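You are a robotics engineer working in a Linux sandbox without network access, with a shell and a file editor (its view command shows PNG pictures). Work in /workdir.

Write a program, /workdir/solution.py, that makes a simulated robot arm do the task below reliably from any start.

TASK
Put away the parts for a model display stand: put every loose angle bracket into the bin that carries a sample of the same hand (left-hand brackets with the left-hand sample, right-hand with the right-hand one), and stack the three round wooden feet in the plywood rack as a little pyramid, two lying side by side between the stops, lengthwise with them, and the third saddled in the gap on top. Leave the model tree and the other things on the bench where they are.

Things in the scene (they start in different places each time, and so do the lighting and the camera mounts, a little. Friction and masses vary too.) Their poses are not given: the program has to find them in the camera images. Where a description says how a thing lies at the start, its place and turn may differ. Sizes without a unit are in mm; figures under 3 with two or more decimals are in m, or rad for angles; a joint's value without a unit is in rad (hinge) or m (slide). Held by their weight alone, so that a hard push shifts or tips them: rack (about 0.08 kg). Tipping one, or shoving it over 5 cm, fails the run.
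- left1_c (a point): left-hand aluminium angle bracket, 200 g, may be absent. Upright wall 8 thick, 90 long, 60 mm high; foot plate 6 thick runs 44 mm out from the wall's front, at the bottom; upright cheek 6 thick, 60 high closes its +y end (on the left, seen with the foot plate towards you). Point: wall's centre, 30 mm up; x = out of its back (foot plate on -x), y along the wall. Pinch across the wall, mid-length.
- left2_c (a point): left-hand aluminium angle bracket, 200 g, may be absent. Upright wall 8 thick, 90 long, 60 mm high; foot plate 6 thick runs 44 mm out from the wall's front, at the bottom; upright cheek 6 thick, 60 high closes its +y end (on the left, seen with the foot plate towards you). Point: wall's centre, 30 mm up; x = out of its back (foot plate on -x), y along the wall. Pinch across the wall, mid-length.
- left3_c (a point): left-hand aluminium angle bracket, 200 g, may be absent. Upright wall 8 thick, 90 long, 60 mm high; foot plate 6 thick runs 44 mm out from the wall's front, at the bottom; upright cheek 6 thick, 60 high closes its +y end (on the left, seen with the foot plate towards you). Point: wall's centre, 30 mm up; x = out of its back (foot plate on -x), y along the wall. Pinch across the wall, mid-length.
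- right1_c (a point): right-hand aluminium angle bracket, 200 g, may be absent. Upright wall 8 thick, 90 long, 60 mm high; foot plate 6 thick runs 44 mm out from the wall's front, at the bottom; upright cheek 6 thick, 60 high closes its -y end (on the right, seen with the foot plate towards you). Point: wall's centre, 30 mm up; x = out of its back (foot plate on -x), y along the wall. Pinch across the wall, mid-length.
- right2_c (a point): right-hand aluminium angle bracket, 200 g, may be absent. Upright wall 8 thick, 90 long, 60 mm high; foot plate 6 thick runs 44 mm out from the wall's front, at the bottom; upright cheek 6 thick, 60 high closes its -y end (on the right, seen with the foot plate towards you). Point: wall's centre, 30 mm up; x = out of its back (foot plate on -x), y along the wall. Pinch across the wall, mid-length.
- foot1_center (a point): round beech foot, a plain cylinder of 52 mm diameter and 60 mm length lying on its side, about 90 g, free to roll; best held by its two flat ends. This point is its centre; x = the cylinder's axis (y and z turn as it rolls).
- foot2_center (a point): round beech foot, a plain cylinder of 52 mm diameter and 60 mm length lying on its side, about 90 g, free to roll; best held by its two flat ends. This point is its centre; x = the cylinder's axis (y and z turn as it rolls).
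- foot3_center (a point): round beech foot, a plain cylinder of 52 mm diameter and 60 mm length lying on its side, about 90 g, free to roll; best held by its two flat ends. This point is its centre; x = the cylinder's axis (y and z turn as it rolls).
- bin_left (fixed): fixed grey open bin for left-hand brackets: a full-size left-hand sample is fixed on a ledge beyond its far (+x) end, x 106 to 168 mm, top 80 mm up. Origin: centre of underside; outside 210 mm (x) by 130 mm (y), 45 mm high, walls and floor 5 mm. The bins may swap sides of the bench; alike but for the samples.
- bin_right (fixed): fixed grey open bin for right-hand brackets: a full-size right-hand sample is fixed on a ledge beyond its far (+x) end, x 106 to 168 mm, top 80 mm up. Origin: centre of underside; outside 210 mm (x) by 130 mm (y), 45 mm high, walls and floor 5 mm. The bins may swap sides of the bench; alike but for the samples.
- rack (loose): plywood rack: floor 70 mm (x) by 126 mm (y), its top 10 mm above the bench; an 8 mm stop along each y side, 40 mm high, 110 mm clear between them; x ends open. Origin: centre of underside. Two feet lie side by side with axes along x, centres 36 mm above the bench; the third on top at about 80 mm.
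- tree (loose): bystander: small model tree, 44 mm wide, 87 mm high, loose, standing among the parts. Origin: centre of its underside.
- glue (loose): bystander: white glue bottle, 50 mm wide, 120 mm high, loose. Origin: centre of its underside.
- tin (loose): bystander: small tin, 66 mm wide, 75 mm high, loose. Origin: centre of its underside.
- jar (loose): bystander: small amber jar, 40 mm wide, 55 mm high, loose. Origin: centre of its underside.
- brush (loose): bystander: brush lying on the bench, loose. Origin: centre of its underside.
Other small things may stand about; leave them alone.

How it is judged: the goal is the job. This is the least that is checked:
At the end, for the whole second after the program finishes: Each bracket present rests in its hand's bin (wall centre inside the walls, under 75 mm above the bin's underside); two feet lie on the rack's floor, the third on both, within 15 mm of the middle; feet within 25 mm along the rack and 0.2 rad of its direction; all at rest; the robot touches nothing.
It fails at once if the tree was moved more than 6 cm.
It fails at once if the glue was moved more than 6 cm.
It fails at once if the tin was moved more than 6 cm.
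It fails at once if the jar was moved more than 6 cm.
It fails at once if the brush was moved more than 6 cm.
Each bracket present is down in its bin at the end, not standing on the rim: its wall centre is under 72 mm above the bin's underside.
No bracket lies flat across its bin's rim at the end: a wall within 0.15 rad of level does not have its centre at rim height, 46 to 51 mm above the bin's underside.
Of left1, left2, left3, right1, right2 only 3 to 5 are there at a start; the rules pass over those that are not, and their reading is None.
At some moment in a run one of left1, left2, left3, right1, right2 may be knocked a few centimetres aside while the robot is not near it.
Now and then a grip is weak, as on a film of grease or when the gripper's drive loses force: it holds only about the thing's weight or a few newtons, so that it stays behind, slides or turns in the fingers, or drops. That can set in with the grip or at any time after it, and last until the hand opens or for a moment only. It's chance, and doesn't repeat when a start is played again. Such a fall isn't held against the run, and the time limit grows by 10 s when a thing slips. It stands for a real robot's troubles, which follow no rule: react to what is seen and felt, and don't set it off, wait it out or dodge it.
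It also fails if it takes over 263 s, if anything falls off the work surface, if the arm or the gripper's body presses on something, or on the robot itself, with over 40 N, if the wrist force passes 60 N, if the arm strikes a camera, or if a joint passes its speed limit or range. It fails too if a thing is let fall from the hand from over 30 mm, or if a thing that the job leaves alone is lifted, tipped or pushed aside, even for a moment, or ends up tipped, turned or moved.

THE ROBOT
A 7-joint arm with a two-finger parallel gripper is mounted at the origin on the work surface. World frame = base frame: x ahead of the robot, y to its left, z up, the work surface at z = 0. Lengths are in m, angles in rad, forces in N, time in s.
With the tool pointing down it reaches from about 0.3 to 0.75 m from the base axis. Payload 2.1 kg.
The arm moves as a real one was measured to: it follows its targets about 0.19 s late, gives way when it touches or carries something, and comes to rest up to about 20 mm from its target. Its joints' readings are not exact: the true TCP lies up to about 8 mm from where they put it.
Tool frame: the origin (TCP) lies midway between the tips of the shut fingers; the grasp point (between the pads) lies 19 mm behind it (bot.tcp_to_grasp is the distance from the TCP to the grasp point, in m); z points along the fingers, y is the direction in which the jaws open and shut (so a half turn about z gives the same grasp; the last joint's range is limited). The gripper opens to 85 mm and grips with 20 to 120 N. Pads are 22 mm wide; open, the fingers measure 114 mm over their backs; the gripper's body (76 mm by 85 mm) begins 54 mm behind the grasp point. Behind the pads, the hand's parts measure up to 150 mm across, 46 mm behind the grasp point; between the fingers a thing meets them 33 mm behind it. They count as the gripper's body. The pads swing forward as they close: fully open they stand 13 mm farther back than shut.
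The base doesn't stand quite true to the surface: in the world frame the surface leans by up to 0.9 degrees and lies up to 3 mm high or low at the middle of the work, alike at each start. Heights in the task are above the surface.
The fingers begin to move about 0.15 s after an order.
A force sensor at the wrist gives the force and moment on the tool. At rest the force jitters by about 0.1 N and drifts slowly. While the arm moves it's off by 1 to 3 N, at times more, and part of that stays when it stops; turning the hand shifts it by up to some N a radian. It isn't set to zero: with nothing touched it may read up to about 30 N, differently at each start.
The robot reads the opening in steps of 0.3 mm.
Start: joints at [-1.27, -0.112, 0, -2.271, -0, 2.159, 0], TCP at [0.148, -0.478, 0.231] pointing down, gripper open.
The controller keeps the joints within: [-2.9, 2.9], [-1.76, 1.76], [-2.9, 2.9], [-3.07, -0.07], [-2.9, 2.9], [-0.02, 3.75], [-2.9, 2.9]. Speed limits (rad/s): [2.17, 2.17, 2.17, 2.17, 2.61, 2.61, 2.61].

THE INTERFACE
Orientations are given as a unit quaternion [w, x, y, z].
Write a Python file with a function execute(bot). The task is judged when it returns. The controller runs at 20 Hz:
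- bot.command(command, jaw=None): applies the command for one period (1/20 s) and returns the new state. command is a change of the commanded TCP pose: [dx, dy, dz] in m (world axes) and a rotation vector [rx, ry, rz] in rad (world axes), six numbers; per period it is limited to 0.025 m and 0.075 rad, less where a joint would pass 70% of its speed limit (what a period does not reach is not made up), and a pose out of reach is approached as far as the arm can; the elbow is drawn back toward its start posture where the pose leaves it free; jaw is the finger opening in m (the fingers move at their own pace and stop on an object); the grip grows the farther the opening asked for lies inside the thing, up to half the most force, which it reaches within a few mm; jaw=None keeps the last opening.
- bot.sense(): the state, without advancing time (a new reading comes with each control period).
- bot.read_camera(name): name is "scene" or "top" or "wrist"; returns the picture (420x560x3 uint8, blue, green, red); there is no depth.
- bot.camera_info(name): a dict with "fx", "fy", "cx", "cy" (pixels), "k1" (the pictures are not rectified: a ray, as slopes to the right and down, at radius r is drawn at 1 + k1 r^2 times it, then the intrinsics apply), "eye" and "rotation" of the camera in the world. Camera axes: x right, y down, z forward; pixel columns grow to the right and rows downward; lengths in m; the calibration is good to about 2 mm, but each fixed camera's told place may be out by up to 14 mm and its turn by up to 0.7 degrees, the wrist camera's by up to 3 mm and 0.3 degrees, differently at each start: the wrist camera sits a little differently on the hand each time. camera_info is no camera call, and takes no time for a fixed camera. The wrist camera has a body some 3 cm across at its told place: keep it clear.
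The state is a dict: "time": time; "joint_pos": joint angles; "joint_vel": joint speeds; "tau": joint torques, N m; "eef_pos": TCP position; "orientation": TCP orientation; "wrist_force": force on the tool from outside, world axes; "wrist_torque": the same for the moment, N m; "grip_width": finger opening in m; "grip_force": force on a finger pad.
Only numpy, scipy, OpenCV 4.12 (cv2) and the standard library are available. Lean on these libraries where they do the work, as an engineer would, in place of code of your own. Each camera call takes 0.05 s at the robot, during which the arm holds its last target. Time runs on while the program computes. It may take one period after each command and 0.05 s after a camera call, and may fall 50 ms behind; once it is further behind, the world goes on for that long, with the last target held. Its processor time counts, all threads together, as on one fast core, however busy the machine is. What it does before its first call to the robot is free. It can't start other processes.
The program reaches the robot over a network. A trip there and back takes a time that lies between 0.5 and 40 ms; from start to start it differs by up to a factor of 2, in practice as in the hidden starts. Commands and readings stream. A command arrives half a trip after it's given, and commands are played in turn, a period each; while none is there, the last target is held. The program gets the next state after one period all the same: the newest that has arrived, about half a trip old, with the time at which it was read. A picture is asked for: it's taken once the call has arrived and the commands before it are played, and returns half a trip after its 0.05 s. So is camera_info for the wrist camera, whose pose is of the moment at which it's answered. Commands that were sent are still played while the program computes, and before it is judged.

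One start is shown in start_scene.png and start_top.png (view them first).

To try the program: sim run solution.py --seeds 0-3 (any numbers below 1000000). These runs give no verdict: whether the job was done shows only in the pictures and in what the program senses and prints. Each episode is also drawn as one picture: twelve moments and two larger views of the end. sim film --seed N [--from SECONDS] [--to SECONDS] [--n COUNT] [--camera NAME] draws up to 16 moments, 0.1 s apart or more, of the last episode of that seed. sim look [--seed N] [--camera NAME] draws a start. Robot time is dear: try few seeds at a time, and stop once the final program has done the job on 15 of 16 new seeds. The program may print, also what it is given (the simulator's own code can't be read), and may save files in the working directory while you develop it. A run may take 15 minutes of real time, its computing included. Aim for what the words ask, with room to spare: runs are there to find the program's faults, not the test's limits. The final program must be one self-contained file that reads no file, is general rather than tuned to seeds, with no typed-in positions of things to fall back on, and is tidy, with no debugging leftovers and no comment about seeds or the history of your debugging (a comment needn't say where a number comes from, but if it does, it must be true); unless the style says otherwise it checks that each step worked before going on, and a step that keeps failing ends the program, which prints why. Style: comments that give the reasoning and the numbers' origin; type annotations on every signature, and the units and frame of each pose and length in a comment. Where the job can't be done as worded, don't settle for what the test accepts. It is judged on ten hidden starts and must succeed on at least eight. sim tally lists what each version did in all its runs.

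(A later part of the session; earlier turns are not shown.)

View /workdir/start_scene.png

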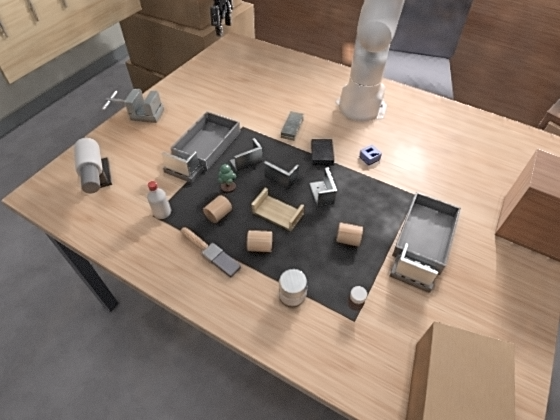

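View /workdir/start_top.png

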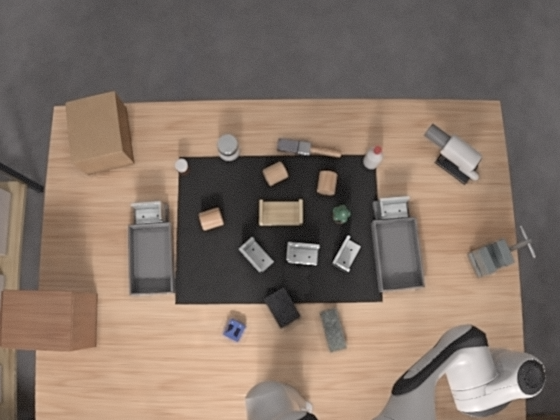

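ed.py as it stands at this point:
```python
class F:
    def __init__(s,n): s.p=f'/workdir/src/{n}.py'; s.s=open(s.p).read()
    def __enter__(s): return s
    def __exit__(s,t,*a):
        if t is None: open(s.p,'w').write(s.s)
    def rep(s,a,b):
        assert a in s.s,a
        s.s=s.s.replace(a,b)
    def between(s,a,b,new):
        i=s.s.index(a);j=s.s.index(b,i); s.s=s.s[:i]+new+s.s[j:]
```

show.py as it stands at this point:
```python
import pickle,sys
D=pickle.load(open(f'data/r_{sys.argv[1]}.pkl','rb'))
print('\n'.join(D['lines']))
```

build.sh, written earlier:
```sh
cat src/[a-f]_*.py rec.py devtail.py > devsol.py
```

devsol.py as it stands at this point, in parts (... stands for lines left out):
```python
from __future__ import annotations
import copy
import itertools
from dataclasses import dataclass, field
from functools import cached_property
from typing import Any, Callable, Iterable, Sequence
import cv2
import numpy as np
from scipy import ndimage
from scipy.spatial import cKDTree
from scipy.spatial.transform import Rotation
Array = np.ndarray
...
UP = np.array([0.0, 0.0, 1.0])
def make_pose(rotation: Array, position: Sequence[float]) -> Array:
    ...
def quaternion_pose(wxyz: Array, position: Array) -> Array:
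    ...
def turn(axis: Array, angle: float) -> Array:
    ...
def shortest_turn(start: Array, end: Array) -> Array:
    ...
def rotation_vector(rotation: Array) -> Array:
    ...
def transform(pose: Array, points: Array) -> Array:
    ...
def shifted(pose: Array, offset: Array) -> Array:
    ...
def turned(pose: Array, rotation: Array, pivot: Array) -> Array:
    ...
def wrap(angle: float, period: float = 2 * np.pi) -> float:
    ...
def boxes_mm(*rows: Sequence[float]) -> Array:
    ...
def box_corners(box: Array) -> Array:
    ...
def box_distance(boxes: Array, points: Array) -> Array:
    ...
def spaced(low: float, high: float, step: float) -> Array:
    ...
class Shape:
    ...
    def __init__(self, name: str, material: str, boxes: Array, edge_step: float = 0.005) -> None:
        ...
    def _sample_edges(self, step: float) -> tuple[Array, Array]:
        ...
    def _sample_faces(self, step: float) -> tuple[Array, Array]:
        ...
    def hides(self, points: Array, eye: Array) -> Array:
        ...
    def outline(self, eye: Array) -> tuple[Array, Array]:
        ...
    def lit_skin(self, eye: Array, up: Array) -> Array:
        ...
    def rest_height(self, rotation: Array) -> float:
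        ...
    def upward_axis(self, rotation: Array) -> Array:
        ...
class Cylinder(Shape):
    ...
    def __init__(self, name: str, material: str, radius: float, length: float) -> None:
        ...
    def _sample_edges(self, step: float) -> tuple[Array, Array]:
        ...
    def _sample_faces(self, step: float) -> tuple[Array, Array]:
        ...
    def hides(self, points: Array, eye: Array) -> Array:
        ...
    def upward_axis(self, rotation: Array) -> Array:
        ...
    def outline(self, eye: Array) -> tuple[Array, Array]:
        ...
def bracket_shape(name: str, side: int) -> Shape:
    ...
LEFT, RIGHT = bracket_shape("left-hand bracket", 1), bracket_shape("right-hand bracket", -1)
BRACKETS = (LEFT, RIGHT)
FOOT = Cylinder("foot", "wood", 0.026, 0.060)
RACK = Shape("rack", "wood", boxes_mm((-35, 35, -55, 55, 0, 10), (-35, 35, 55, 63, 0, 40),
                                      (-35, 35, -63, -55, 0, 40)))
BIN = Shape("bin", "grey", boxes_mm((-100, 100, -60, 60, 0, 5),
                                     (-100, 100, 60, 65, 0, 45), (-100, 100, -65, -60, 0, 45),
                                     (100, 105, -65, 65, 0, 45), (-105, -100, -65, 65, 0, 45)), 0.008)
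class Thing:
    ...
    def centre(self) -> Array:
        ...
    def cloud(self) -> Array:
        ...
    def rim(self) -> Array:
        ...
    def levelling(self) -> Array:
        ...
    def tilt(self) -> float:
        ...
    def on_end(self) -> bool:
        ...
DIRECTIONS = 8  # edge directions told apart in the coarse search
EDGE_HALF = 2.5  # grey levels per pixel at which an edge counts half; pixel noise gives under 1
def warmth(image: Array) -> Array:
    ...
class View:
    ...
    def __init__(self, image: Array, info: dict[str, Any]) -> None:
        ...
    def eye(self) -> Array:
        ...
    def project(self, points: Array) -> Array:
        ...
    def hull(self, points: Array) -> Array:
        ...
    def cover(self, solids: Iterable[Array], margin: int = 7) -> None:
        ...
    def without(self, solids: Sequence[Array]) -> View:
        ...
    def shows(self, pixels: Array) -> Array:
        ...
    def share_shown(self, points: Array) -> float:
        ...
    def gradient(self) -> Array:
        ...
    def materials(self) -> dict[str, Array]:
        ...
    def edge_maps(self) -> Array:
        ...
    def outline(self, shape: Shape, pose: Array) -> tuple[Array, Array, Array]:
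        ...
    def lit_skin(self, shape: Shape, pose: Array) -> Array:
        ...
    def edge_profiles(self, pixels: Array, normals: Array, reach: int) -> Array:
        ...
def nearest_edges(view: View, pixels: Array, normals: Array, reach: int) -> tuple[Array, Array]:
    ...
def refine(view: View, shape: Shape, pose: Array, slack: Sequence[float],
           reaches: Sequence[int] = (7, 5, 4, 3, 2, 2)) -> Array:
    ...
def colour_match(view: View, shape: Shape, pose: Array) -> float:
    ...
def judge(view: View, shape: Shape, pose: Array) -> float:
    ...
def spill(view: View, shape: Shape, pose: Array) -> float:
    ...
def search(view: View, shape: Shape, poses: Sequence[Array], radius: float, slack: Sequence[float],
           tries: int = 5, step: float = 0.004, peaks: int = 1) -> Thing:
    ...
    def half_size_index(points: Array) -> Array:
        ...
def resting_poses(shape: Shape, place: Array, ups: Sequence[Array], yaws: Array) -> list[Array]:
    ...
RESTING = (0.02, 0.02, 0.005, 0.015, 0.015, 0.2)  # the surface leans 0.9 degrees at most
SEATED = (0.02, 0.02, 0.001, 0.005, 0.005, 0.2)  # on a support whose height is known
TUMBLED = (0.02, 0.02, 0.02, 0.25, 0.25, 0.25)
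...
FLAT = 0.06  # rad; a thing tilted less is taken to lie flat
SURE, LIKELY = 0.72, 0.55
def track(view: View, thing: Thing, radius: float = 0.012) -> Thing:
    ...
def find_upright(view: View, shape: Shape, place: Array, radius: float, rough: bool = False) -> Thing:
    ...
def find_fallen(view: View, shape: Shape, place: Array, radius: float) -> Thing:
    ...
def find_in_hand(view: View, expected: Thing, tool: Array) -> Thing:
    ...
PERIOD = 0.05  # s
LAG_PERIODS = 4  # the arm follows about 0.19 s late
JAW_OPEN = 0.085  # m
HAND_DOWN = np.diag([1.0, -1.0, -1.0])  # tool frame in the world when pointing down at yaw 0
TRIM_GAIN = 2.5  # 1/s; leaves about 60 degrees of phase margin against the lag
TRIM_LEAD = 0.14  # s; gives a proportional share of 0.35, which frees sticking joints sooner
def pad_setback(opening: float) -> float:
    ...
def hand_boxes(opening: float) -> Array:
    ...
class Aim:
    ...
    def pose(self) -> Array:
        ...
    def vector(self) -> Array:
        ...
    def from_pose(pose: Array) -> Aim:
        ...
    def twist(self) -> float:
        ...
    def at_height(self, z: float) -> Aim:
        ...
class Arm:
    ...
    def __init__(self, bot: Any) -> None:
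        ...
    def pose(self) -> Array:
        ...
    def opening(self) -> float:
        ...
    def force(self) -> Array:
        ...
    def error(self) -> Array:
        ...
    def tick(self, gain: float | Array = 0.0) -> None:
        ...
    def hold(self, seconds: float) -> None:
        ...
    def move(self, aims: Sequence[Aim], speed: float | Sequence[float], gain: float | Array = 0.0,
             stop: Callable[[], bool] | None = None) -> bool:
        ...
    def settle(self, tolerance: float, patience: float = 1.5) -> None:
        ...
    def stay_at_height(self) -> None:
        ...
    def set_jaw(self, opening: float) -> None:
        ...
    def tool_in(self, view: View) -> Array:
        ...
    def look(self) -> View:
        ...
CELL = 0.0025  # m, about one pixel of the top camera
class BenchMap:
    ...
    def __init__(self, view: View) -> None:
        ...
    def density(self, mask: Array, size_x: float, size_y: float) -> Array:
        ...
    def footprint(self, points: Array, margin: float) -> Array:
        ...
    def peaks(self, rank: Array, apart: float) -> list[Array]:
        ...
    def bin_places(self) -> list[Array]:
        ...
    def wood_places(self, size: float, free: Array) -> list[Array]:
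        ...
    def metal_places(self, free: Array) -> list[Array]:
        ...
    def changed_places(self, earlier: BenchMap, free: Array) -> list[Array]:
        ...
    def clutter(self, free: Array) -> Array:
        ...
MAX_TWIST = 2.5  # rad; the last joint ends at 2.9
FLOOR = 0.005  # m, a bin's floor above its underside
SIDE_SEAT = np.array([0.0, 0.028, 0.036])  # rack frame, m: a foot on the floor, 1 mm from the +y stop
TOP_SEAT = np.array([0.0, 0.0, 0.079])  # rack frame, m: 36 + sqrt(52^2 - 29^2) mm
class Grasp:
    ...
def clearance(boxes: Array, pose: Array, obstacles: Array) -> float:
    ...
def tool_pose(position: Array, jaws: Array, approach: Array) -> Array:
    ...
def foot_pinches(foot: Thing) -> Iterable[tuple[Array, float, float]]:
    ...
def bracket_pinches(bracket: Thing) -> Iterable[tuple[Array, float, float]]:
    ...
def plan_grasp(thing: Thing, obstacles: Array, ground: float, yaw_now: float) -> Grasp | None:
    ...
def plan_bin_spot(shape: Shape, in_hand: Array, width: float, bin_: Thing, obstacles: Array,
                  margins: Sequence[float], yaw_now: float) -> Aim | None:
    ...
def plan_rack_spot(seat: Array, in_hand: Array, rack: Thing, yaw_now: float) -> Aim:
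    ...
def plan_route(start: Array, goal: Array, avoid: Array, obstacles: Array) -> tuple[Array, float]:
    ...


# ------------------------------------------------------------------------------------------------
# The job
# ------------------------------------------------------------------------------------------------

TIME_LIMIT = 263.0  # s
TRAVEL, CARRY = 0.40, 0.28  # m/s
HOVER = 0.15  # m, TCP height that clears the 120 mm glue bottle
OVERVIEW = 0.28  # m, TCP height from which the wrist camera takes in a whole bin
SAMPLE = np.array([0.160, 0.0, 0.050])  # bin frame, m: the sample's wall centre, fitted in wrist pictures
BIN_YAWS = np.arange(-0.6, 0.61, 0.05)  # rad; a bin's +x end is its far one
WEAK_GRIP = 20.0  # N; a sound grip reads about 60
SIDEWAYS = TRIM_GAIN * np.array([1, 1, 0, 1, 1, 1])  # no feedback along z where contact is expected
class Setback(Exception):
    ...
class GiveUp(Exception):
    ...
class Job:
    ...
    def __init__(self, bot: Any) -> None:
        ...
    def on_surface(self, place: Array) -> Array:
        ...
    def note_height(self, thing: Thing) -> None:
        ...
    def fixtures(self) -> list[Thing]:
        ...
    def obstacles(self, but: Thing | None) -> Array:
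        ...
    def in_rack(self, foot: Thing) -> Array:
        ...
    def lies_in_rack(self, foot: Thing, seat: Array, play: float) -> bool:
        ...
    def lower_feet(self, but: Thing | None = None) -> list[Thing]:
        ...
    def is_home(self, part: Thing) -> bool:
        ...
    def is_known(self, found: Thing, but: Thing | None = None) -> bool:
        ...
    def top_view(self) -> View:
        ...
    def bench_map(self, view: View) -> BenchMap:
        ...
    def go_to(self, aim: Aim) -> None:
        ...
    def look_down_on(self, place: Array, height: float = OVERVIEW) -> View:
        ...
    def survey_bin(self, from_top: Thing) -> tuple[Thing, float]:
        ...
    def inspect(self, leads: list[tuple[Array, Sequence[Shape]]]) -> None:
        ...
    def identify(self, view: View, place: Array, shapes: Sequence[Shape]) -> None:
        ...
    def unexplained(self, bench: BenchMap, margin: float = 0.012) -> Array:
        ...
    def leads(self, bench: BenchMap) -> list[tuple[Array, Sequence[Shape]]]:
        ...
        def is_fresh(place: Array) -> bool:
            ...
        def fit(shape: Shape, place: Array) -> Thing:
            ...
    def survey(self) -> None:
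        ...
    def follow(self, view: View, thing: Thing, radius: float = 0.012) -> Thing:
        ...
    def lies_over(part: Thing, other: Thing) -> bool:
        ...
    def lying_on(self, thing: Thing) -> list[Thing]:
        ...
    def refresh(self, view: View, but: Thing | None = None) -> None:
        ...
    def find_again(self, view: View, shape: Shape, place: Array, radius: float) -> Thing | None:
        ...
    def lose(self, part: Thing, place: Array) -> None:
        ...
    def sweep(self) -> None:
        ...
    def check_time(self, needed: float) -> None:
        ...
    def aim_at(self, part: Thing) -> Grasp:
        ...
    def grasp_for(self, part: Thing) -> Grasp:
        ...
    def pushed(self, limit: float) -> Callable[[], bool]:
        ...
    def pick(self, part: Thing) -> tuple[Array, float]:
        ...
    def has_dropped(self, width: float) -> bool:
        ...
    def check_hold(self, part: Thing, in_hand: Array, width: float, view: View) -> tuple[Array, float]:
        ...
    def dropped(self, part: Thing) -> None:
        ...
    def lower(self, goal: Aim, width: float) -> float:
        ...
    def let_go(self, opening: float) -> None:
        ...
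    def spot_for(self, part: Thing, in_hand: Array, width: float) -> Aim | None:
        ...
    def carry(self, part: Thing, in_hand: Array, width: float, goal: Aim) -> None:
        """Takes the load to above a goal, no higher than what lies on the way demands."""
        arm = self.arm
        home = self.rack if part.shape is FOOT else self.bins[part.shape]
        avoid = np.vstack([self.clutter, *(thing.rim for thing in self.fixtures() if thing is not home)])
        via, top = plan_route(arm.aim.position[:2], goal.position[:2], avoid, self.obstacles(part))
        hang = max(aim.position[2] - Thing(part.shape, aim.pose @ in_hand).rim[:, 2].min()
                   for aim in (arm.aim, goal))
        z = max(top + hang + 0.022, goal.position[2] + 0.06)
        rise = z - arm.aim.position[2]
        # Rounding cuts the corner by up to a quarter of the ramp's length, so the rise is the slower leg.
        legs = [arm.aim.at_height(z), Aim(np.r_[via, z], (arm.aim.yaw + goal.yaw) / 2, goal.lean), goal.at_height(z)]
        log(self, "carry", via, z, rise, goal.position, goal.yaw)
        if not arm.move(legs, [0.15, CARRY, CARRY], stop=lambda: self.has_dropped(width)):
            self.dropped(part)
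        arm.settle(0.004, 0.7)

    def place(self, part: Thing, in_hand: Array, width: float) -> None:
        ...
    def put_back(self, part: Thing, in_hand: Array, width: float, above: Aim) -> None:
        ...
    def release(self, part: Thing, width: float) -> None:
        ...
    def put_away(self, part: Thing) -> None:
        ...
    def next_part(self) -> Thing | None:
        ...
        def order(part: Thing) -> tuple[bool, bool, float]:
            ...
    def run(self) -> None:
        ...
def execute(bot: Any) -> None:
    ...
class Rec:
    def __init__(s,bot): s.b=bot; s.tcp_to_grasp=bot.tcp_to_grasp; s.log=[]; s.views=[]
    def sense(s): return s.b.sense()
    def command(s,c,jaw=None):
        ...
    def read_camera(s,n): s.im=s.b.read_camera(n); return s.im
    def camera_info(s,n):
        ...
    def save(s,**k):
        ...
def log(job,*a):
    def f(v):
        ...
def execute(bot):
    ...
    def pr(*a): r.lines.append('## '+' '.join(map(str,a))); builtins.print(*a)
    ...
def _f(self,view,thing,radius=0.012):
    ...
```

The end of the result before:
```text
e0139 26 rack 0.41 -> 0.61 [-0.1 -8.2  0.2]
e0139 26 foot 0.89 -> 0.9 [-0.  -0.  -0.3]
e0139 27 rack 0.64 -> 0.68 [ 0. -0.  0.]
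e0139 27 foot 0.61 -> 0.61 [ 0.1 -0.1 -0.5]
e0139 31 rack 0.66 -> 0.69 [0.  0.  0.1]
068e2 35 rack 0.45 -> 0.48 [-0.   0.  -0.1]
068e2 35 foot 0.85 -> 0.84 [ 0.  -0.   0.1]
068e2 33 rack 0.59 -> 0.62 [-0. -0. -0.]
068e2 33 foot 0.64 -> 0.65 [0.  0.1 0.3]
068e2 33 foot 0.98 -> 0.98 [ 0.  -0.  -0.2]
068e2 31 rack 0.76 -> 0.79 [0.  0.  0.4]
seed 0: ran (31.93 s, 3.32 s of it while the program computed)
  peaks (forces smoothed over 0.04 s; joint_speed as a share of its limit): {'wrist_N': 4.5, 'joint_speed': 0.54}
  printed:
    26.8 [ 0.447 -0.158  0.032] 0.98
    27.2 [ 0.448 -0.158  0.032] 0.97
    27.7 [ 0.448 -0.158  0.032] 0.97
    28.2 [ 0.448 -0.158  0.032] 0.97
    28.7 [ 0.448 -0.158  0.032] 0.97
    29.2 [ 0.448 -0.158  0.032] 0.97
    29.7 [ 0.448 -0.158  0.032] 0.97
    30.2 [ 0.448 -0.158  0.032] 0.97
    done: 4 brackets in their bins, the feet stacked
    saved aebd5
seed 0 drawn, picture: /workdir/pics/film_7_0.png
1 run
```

```bash
cd /workdir; python - <<'E'
from ed import F
with F('f_task') as f:
    f.rep("TRAVEL, CARRY = 0.40, 0.28  # m/s","TRAVEL = 0.38  # m/s, with the hand empty\nCARRY_BRACKET, CARRY_FOOT = 0.22, 0.12  # m/s; a foot let go at 0.1 m/s rolled on for 4 cm")
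    f.rep("        if not arm.move(legs, [0.15, CARRY, CARRY],","        speed = CARRY_FOOT if part.shape is FOOT else CARRY_BRACKET\n        if not arm.move(legs, [0.15, speed, speed],")
E
sh build.sh; sim run devsol.py --seeds 3-6
```

```text
seed 3: ran (117.32 s, 5.04 s of it while the program computed)
  peaks (forces smoothed over 0.04 s; joint_speed as a share of its limit): {'wrist_N': 6.2, 'joint_speed': 0.49}
  printed:
    done: 3 brackets in their bins, the feet stacked
    saved c57f1
seed 4: ran (146.16 s, 6.11 s of it while the program computed)
  peaks (forces smoothed over 0.04 s; joint_speed as a share of its limit): {'wrist_N': 6.84, 'joint_speed': 0.57}
  printed:
    75 s: the left-hand bracket slid in the fingers
    done: 4 brackets in their bins, the feet stacked
    saved 5c34a
seed 5: ran (189.94 s, 8.97 s of it while the program computed)
  peaks (forces smoothed over 0.04 s; joint_speed as a share of its limit): {'wrist_N': 7.85, 'joint_speed': 0.56}
  printed:
    26 s: the right-hand bracket slid in the fingers
    129 s: the foot does not lie as it should
    136 s: the foot does not keep still
    156 s: the foot could not be set down at home
    168 s: the foot slid in the fingers
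    188 s: the foot could not be set down at home
    stopped: five attempts in a row failed
    saved 245e2
seed 6: ran (150.34 s, 6.15 s of it while the program computed)
  peaks (forces smoothed over 0.04 s; joint_speed as a share of its limit): {'wrist_N': 6.07, 'joint_speed': 0.51}
  printed:
    115 s: the foot could not be set down at home
    130 s: the foot could not be set down at home
    done: 3 brackets in their bins, the feet stacked
    saved bbfb3
seed 3 drawn, picture: /workdir/pics/film_11_3.png
seed 4 drawn, picture: /workdir/pics/film_11_4.png
seed 5 drawn, picture: /workdir/pics/film_11_5.png
seed 6 drawn, picture: /workdir/pics/film_11_6.png
4 run
```

```bash
cd /workdir; python show.py 245e2 | awk '$1>100 || /##/'; echo; python show.py bbfb3 | awk '$1>60 || /##/'; for k in c57f1 5c34a 245e2 bbfb3; do python show.py $k | grep -E ' bin \[|identify|twin|aim_at.*brack'| grep -v refresh; done
```

```text
## 26 s: the right-hand bracket slid in the fingers
100.9 v26 at grasp [0.6 0.0 -0.5 0.5 -1.5 -0.8] 0.008 0.030 [-0.000 -0.000 0.000]
101.3 v26 closed 0.007 59.849
102.3 v27 in hand 0.657 [-2.7 0.2 3.1] [-0.018 -0.001 -0.000] 65.422
102.3 v27 carry [0.448 -0.362] 0.121 0.064 [0.460 -0.475 0.039] -0.051
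105.8 v28 in hand 0.651 [0.606 -0.046 0.582] [0.000 -0.008 -0.000] 65.371
108.9 v28 lowered [-0.8 0.9 3.4] True 66.383
111.6 v29   refresh bin 0.618 [-2.9 -2.1 0.2]
111.6 v29   refresh left-hand bracket 0.728 [0.780 0.315 0.797]
111.6 v29   refresh left-hand bracket 0.705 [1.4 0.6 -0.3]
111.6 v29 released 0.768 [1.8 0.3 -0.4] [0.011 0.027 0.035]
113.9 v30 aim_at foot 0.922 [0.462 -0.301 0.027] [-0.3 1.7 1.4]
116.5 v30 at grasp [1.3 -0.3 -0.4 0.4 -2.3 -5.8] 0.060 0.082 [0.000 0.000 0.000]
116.9 v30 closed 0.059 64.444
117.9 v31 in hand 0.593 [5.6 -0.1 3.8] [-0.004 -0.000 -0.001] 64.544
117.9 v31 carry [0.462 -0.153] 0.170 0.138 [0.461 -0.005 0.110] 1.536
122.2 v32 in hand 0.652 [0.247 0.174 0.434] [-0.006 -0.000 -0.002] 64.444
122.2 v32   refresh rack 0.824 [4.4 3.8 2.5]
126.5 v32 lowered [-1.3 -0.0 -5.4] True 64.795
128.9 v33   refresh rack 0.835 [-1.1 -4.3 -1.6]
128.9 v33 released 0.707 [-0.1 45.7 0.3] [-0.001 0.018 0.036]
## 129 s: the foot does not lie as it should
129.9 v34   refresh rack 0.732 [0.683 0.597 0.662]
129.9 v34 aim_at foot 0.668 [0.461 -0.085 0.022] [-2.4 -55.4 -16.9]
131.3 v35   refresh rack 0.788 [-0.857 -0.587 -0.688]
131.3 v35 aim_at foot 0.711 [0.461 -0.026 0.030] [0.6 59.0 8.0]
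132.7 v36   refresh rack 0.719 [0.912 0.828 0.428]
132.7 v36 aim_at foot 0.618 [0.462 -0.084 0.039] [0.1 -59.0 8.1]
134.2 v37   refresh rack 0.791 [-0.7 -1.0 -0.3]
134.2 v37 aim_at foot 0.727 [0.462 -0.026 0.030] [0.1 59.3 -8.5]
135.8 v38   refresh rack 0.740 [0.654 0.983 0.322]
135.8 v38 aim_at foot 0.640 [0.463 -0.084 0.039] [0.3 -59.3 8.7]
## 136 s: the foot does not keep still
138.8 v39 aim_at foot 0.981 [0.444 0.138 0.030] [-3.0 2.6 -2.3]
141.3 v39 at grasp [1.7 0.6 -0.0 1.4 -0.5 -0.3] 0.060 0.082 [-0.000 0.000 0.000]
141.7 v39 closed 0.059 64.796
142.7 v40 in hand 0.839 [-3.4 -0.3 2.5] [0.005 0.000 -0.002] 65.010
142.7 v40 carry [0.449 0.081] 0.170 0.135 [0.463 -0.089 0.110] -1.602
146.5 v41 in hand 0.794 [0.493 0.306 0.398] [0.000 -0.000 0.002] 64.796
146.5 v41   refresh rack 0.781 [-0.3 4.3 0.5]
146.5 v41   refresh foot 0.753 [2.8 54.9 -1.5]
146.5 v41 carry [0.449 0.081] 0.096 -0.074 [0.444 0.138 0.014] -0.044
153.1 v41 lowered [-0.8 -0.6 -1.7] True 65.235
156.3 v42   refresh rack 0.619 [0.3 -1.0 -0.4]
156.3 v42   refresh foot 0.535 [-10.3 30.4 1.2]
156.3 v42 find_again foot [0.445 0.134 0.033] 0.985 0.000 [0.000 0.000 1.000]
## 156 s: the foot could not be set down at home
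159.0 v43   refresh rack 0.712 [0.4 2.3 0.2]
159.0 v43 aim_at foot 0.783 [0.464 -0.076 0.039] [-2.0 -52.8 1.3]
160.3 v44   refresh rack 0.800 [-0.469 -0.619 -0.048]
160.3 v44   refresh foot 0.756 [1.3 1.6 -0.1]
160.3 v44 aim_at foot 0.658 [0.464 -0.078 0.039] [0.0 -1.1 -0.1]
163.1 v44 at grasp [1.7 -0.3 0.1 -0.3 -0.3 -0.2] 0.060 0.082 [-0.000 -0.000 0.000]
163.5 v44 closed 0.059 64.279
164.5 v45 in hand 0.752 [-1.0 -2.4 14.1] [-0.011 0.000 -0.011] 64.435
165.7 v45 lowered [-2.6 0.7 0.9] True 64.890
## 168 s: the foot slid in the fingers
170.8 v46   refresh rack 0.653 [-4.9 -5.9 -0.7]
170.8 v46 aim_at foot 0.987 [0.441 -0.192 0.028] [-4.1 -3.4 -0.1]
173.5 v46 at grasp [1.4 -0.7 -0.2 -0.9 -0.0 0.1] 0.060 0.082 [-0.000 -0.000 0.000]
173.9 v46 closed 0.059 64.538
174.9 v47 in hand 0.693 [0.353 -0.938 0.223] [0.001 0.000 0.001] 64.631
174.9 v47 carry [0.446 -0.146] 0.170 0.137 [0.460 -0.006 0.110] 1.547
178.5 v48 in hand 0.675 [0.292 0.278 0.398] [-0.000 -0.000 -0.002] 64.484
178.5 v48   refresh rack 0.697 [5.3 0.8 1.0]
178.5 v48   refresh foot 0.766 [-1.0 57.1 -1.0]
178.5 v48 carry [0.455 -0.053] 0.094 -0.076 [0.441 -0.192 0.009] 0.459
184.9 v48 lowered [-1.5 0.4 0.1] True 65.110
188.4 v49   refresh rack 0.743 [-5.6 -2.2 -1.7]
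188.4 v49   refresh foot 0.654 [0.5 -50.1 2.3]
188.4 v49 find_again foot [0.441 -0.196 0.029] 0.885 0.008 [-0.008 0.001 1.000]
## 188 s: the foot could not be set down at home
## stopped: five attempts in a row failed

60.7 v19   refresh bin 0.717 [0.6 0.8 -1.0]
60.7 v19 released 0.784 [1.0 -3.8 0.8] [-0.059 -0.004 0.036]
62.5 v20   refresh foot 0.968 [-1.8 3.7 -0.4]
62.5 v20 aim_at foot 0.980 [0.461 -0.194 0.032] [-1.6 3.0 -2.5]
65.1 v20 at grasp [1.7 -0.7 0.2 -0.4 -2.0 -0.0] 0.060 0.082 [0.000 0.000 0.000]
65.5 v20 closed 0.059 64.563
66.5 v21 in hand 0.810 [5.1 -0.8 2.1] [-0.005 -0.000 -0.000] 64.571
66.5 v21 carry [0.546 -0.043] 0.170 0.133 [0.574 0.007 0.110] 1.322
70.3 v22 in hand 0.807 [-0.095 0.080 0.152] [0.006 -0.000 -0.002] 64.551
70.3 v22   refresh rack 0.754 [0.7 5.8 -0.3]
74.6 v22 lowered [-0.2 0.2 -3.7] True 65.518
77.0 v23   refresh rack 0.789 [-2.1 -2.8 -0.1]
77.0 v23 released 0.795 [3.5 -1.2 -0.9] [-0.004 0.028 0.035]
79.1 v24 aim_at foot 0.971 [0.550 -0.204 0.032] [-0.062 -0.414 -0.339]
81.8 v24 at grasp [1.0 -1.1 -1.2 -2.6 3.2 2.2] 0.060 0.082 [-0.000 -0.000 0.000]
82.2 v24 closed 0.059 65.048
83.2 v25 in hand 0.868 [0.9 -0.3 2.3] [-0.003 -0.000 -0.002] 65.434
83.2 v25 carry [0.567 -0.043] 0.170 0.133 [0.573 0.011 0.110] 1.329
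86.8 v26 in hand 0.868 [0.188 -0.085 0.216] [0.002 0.000 -0.000] 65.214
86.8 v26   refresh rack 0.721 [1.6 1.0 -0.0]
86.8 v26   refresh foot 0.793 [-1.8 -8.9 0.3]
90.9 v26 lowered [-0.3 0.1 -2.8] True 66.206
93.3 v27   refresh rack 0.647 [-0.759 -0.304 -0.129]
93.3 v27   refresh foot 0.711 [0.2 1.0 0.8]
93.3 v27 released 0.785 [1.9 -3.9 0.4] [-0.003 -0.025 0.036]
95.5 v28 aim_at foot 0.879 [0.477 0.209 0.035] [14.8 17.3 0.6]
97.0 v29   refresh bin 0.577 [-1.7 -1.8 1.1]
97.0 v29 aim_at foot 0.891 [0.478 0.210 0.035] [0.165 0.448 -0.065]
99.7 v29 at grasp [1.6 0.8 -0.3 0.7 0.7 -0.4] 0.060 0.082 [-0.000 -0.000 0.000]
100.1 v29 closed 0.059 64.842
101.1 v30 in hand 0.878 [-1.7 -0.3 3.7] [0.001 -0.000 -0.004] 65.089
101.1 v30 carry [0.549 0.061] 0.170 0.130 [0.573 0.011 0.110] 1.329
104.8 v31 in hand 0.867 [0.316 -0.142 0.416] [0.002 0.000 0.001] 64.855
104.8 v31   refresh rack 0.524 [2.9 10.0 0.2]
104.8 v31   refresh foot 0.815 [-2.3 -9.6 -0.6]
104.8 v31   refresh foot 0.759 [-2.4 -9.8 -0.1]
104.8 v31 carry [0.502 0.160] 0.102 -0.068 [0.478 0.210 0.021] 0.497
111.3 v31 lowered [0.7 0.3 -3.1] True 65.607
114.7 v32   refresh bin 0.736 [1.4 -1.1 -1.2]
114.7 v32   refresh left-hand bracket 0.707 [-0.497 -0.143 -0.287]
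114.7 v32   refresh left-hand bracket 0.702 [-0.609 0.001 -0.086]
114.7 v32 find_again foot [0.482 0.207 0.037] 0.797 0.007 [-0.007 0.002 1.000]
## 115 s: the foot could not be set down at home
117.6 v33   refresh rack 0.709 [-2.8 -9.7 -0.3]
117.6 v33   refresh foot 0.675 [2.5 10.6 0.9]
117.6 v33 aim_at foot 0.839 [0.572 -0.006 0.043] [2.1 9.2 0.5]
120.3 v33 at grasp [1.4 -0.5 -0.9 -2.7 2.1 0.8] 0.060 0.082 [0.000 0.000 0.000]
120.8 v33 closed 0.059 64.776
121.7 v34 in hand 0.821 [3.5 -0.5 3.3] [-0.007 -0.000 -0.002] 65.078
121.7 v34 carry [0.572 -0.006] 0.101 0.053 [0.572 -0.006 0.019] 1.332
125.8 v34 lowered [-0.9 -0.2 7.2] True 65.139
129.9 v35   refresh rack 0.691 [-0.1 -1.2 0.3]
129.9 v35   refresh foot 0.819 [4.9 18.2 -0.3]
129.9 v35 find_again foot [0.575 -0.009 0.038] 0.815 0.001 [-0.001 -0.000 1.000]
## 130 s: the foot could not be set down at home
131.8 v36   refresh bin 0.535 [-1.4 0.7 1.3]
131.8 v36 aim_at foot 0.905 [0.481 0.207 0.035] [-1.0 0.9 -1.4]
134.4 v36 at grasp [1.4 0.6 0.1 0.2 -2.1 -2.0] 0.060 0.082 [0.000 0.000 0.000]
134.8 v36 closed 0.059 64.729
135.8 v37 in hand 0.866 [-0.3 -0.3 2.9] [-0.001 -0.000 -0.004] 64.722
135.8 v37 carry [0.550 0.060] 0.170 0.130 [0.574 0.010 0.110] 1.327
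139.4 v38 in hand 0.861 [0.271 -0.122 0.302] [0.005 0.000 0.001] 64.634
139.4 v38   refresh rack 0.767 [0.4 1.2 -0.2]
139.4 v38   refresh foot 0.754 [-2.4 -8.5 0.5]
139.4 v38   refresh foot 0.778 [-1.8 0.5 5.0]
143.6 v38 lowered [1.6 2.1 -2.9] True 65.278
145.8 v39   refresh rack 0.689 [-1.0 -0.5 -0.1]
145.8 v39   refresh foot 0.569 [-0.355 -0.373 0.234]
145.8 v39 released 0.836 [3.0 -0.2 -0.6] [-0.003 -0.001 0.078]
## done: 3 brackets in their bins, the feet stacked
2.4 v1 bin [0.342 -0.405 0.025] 0.616 0.765 [-0.001 0.001 0.000] 0.661 0.529
5.1 v2 identify [0.529 -0.156 0.001] foot [0.537 -0.154 0.032] [0.904]
5.1 v2 identify [0.633 -0.116 0.006] foot [0.639 -0.115 0.035] [0.917]
5.1 v2 identify [0.549 0.037 0.008] rack [0.556 0.035 0.024] [0.914]
6.6 v3 identify [0.684 -0.014 0.008] right-hand bracket [0.693 -0.011 0.037] [0.510 0.851]
6.6 v3 identify [0.572 0.200 0.004] left-hand bracket [0.581 0.201 0.036] [0.893 0.689]
8.6 v4 identify [0.439 0.077 0.003] left-hand bracket [0.445 0.077 0.040] [0.838 0.674]
8.6 v4 identify [0.422 -0.051 0.005] foot [0.430 -0.049 0.034] [0.981]
10.6 v5 bin [0.479 0.374 0.031] 0.604 0.699 [0.006 0.004 0.000] 0.471 0.641
12.6 v6 twin 0.656
12.6 v6 aim_at left-hand bracket 0.913 [0.580 0.207 0.038] [-1.7 6.1 2.0]
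30.4 v10 twin 0.629
30.4 v10 aim_at left-hand bracket 0.881 [0.444 0.083 0.038] [-0.4 6.3 -2.1]
47.3 v14 twin 0.612
47.3 v14 aim_at right-hand bracket 0.835 [0.665 0.056 0.036] [-28.2 66.7 -0.4]
49.1 v15 twin 0.623
49.1 v15 aim_at right-hand bracket 0.842 [0.665 0.058 0.037] [0.4 2.0 0.8]
3.9 v2 bin [0.462 -0.380 0.024] 0.712 0.656 [0.009 -0.023 0.000] 1.309 1.445
6.1 v3 identify [0.563 -0.202 -0.000] left-hand bracket [0.572 -0.196 0.032] [0.895 0.658]
6.1 v3 identify [0.451 -0.200 0.000] left-hand bracket [0.458 -0.193 0.035] [0.830 0.566]
6.1 v3 identify [0.565 0.002 0.004] rack [0.572 0.010 0.019] [0.811]
6.1 v3 identify [0.456 0.040 0.002] foot [0.461 0.046 0.025] [0.936]
8.1 v4 identify [0.680 -0.026 -0.000] right-hand bracket [0.688 -0.018 0.031] [0.727 0.936]
8.1 v4 identify [0.670 -0.173 0.000] foot [0.680 -0.166 0.030] [0.926]
9.8 v5 identify [0.676 0.127 0.000] foot [0.686 0.139 0.025] [0.872]
11.6 v6 identify [0.450 0.171 -0.001] right-hand bracket [0.456 0.183 0.035] [0.729 0.908]
13.2 v7 bin [0.487 0.355 0.026] 0.577 0.633 [0.011 -0.009 0.000] 0.721 0.620
15.3 v8 twin 0.588
15.3 v8 aim_at right-hand bracket 0.851 [0.454 0.186 0.033] [-2.4 3.2 -2.3]
32.9 v12 twin 0.679
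32.9 v12 aim_at left-hand bracket 0.922 [0.455 -0.190 0.032] [-3.0 3.4 -2.4]
49.3 v16 twin 0.630
49.3 v16 aim_at right-hand bracket 0.825 [0.688 -0.010 0.032] [-0.4 7.5 0.7]
67.3 v20 twin 0.578
67.3 v20 aim_at left-hand bracket 0.850 [0.571 -0.193 0.031] [2.1 -2.1 0.1]
75.7 v22 twin 0.578
75.7 v22 aim_at left-hand bracket 0.852 [0.569 -0.193 0.031] [-1.5 0.5 -0.0]
2.4 v1 bin [0.437 -0.484 0.023] 0.694 0.648 [-0.001 -0.014 -0.000] 0.683 0.496
5.0 v2 identify [0.456 -0.303 -0.002] foot [0.463 -0.302 0.026] [0.778]
5.0 v2 identify [0.540 -0.249 -0.000] right-hand bracket [0.547 -0.244 0.033] [0.667 0.729]
5.0 v2 identify [0.434 -0.200 0.001] foot [0.441 -0.196 0.030] [0.988]
5.0 v2 identify [0.454 -0.052 0.004] rack [0.460 -0.047 0.021] [0.888]
6.9 v3 identify [0.600 -0.083 0.003] left-hand bracket [0.612 -0.076 0.033] [0.878 0.726]
6.9 v3 identify [0.620 0.155 0.005] left-hand bracket [0.628 0.165 0.033] [0.765 0.637]
8.8 v4 identify [0.438 0.125 0.003] foot [0.447 0.136 0.033] [0.857]
8.8 v4 identify [0.454 0.257 0.006] right-hand bracket [0.461 0.268 0.036] [0.633 0.839]
10.6 v5 identify [0.599 0.263 0.005] left-hand bracket [0.608 0.277 0.038] [0.822 0.640]
13.2 v6 identify [0.241 -0.167 0.002] left-hand bracket [0.213 -0.173 0.027] [0.421 0.379]
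16.0 v7 bin [0.509 0.432 0.028] 0.585 0.698 [0.003 0.000 0.000] 0.521 0.707
18.1 v8 twin 0.538
18.1 v8 aim_at right-hand bracket 0.826 [0.459 0.275 0.036] [-2.3 6.8 -0.2]
26.5 v10 twin 0.488
26.5 v10 aim_at right-hand bracket 0.774 [0.456 0.272 0.036] [-3.1 -2.7 -0.2]
42.0 v14 twin 0.623
42.0 v14 aim_at left-hand bracket 0.890 [0.606 0.279 0.036] [-2.4 2.1 -2.3]
60.3 v18 twin 0.730
60.3 v18 aim_at right-hand bracket 0.918 [0.550 -0.238 0.031] [2.9 6.4 -1.8]
79.8 v22 twin 0.493
79.8 v22 aim_at left-hand bracket 0.745 [0.628 0.170 0.034] [-0.2 -1.1 -0.3]
98.4 v26 twin 0.654
98.4 v26 aim_at left-hand bracket 0.797 [0.610 -0.073 0.033] [-2.2 3.3 -0.6]
4.0 v2 bin [0.481 -0.368 0.027] 0.615 0.636 [-0.001 -0.008 0.000] 1.228 1.432
6.0 v3 identify [0.544 -0.211 0.002] foot [0.552 -0.207 0.033] [0.906]
6.0 v3 identify [0.454 -0.200 0.004] foot [0.462 -0.197 0.034] [0.984]
6.0 v3 identify [0.553 -0.034 0.008] rack [0.562 -0.033 0.027] [0.758]
7.6 v4 identify [0.661 -0.157 0.006] right-hand bracket [0.671 -0.156 0.037] [0.671 0.891]
9.6 v5 identify [0.435 0.061 0.008] left-hand bracket [0.448 0.067 0.039] [0.884 0.729]
9.6 v5 identify [0.546 0.178 0.009] left-hand bracket [0.561 0.185 0.039] [0.865 0.652]
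9.6 v5 identify [0.451 0.181 0.009] foot [0.464 0.186 0.038] [0.964]
11.6 v6 bin [0.468 0.348 0.033] 0.636 0.674 [0.013 -0.005 0.000] 0.711 0.576
13.6 v7 twin 0.631
13.6 v7 aim_at left-hand bracket 0.877 [0.561 0.190 0.039] [-0.4 5.7 0.3]
28.2 v11 twin 0.642
28.2 v11 aim_at left-hand bracket 0.887 [0.459 0.121 0.038] [11.0 54.3 -1.1]
29.9 v12 twin 0.679
29.9 v12 aim_at left-hand bracket 0.842 [0.459 0.123 0.039] [0.5 1.3 1.0]
46.7 v16 twin 0.577
46.7 v16 aim_at right-hand bracket 0.869 [0.669 -0.153 0.036] [-1.2 2.5 -1.0]
```

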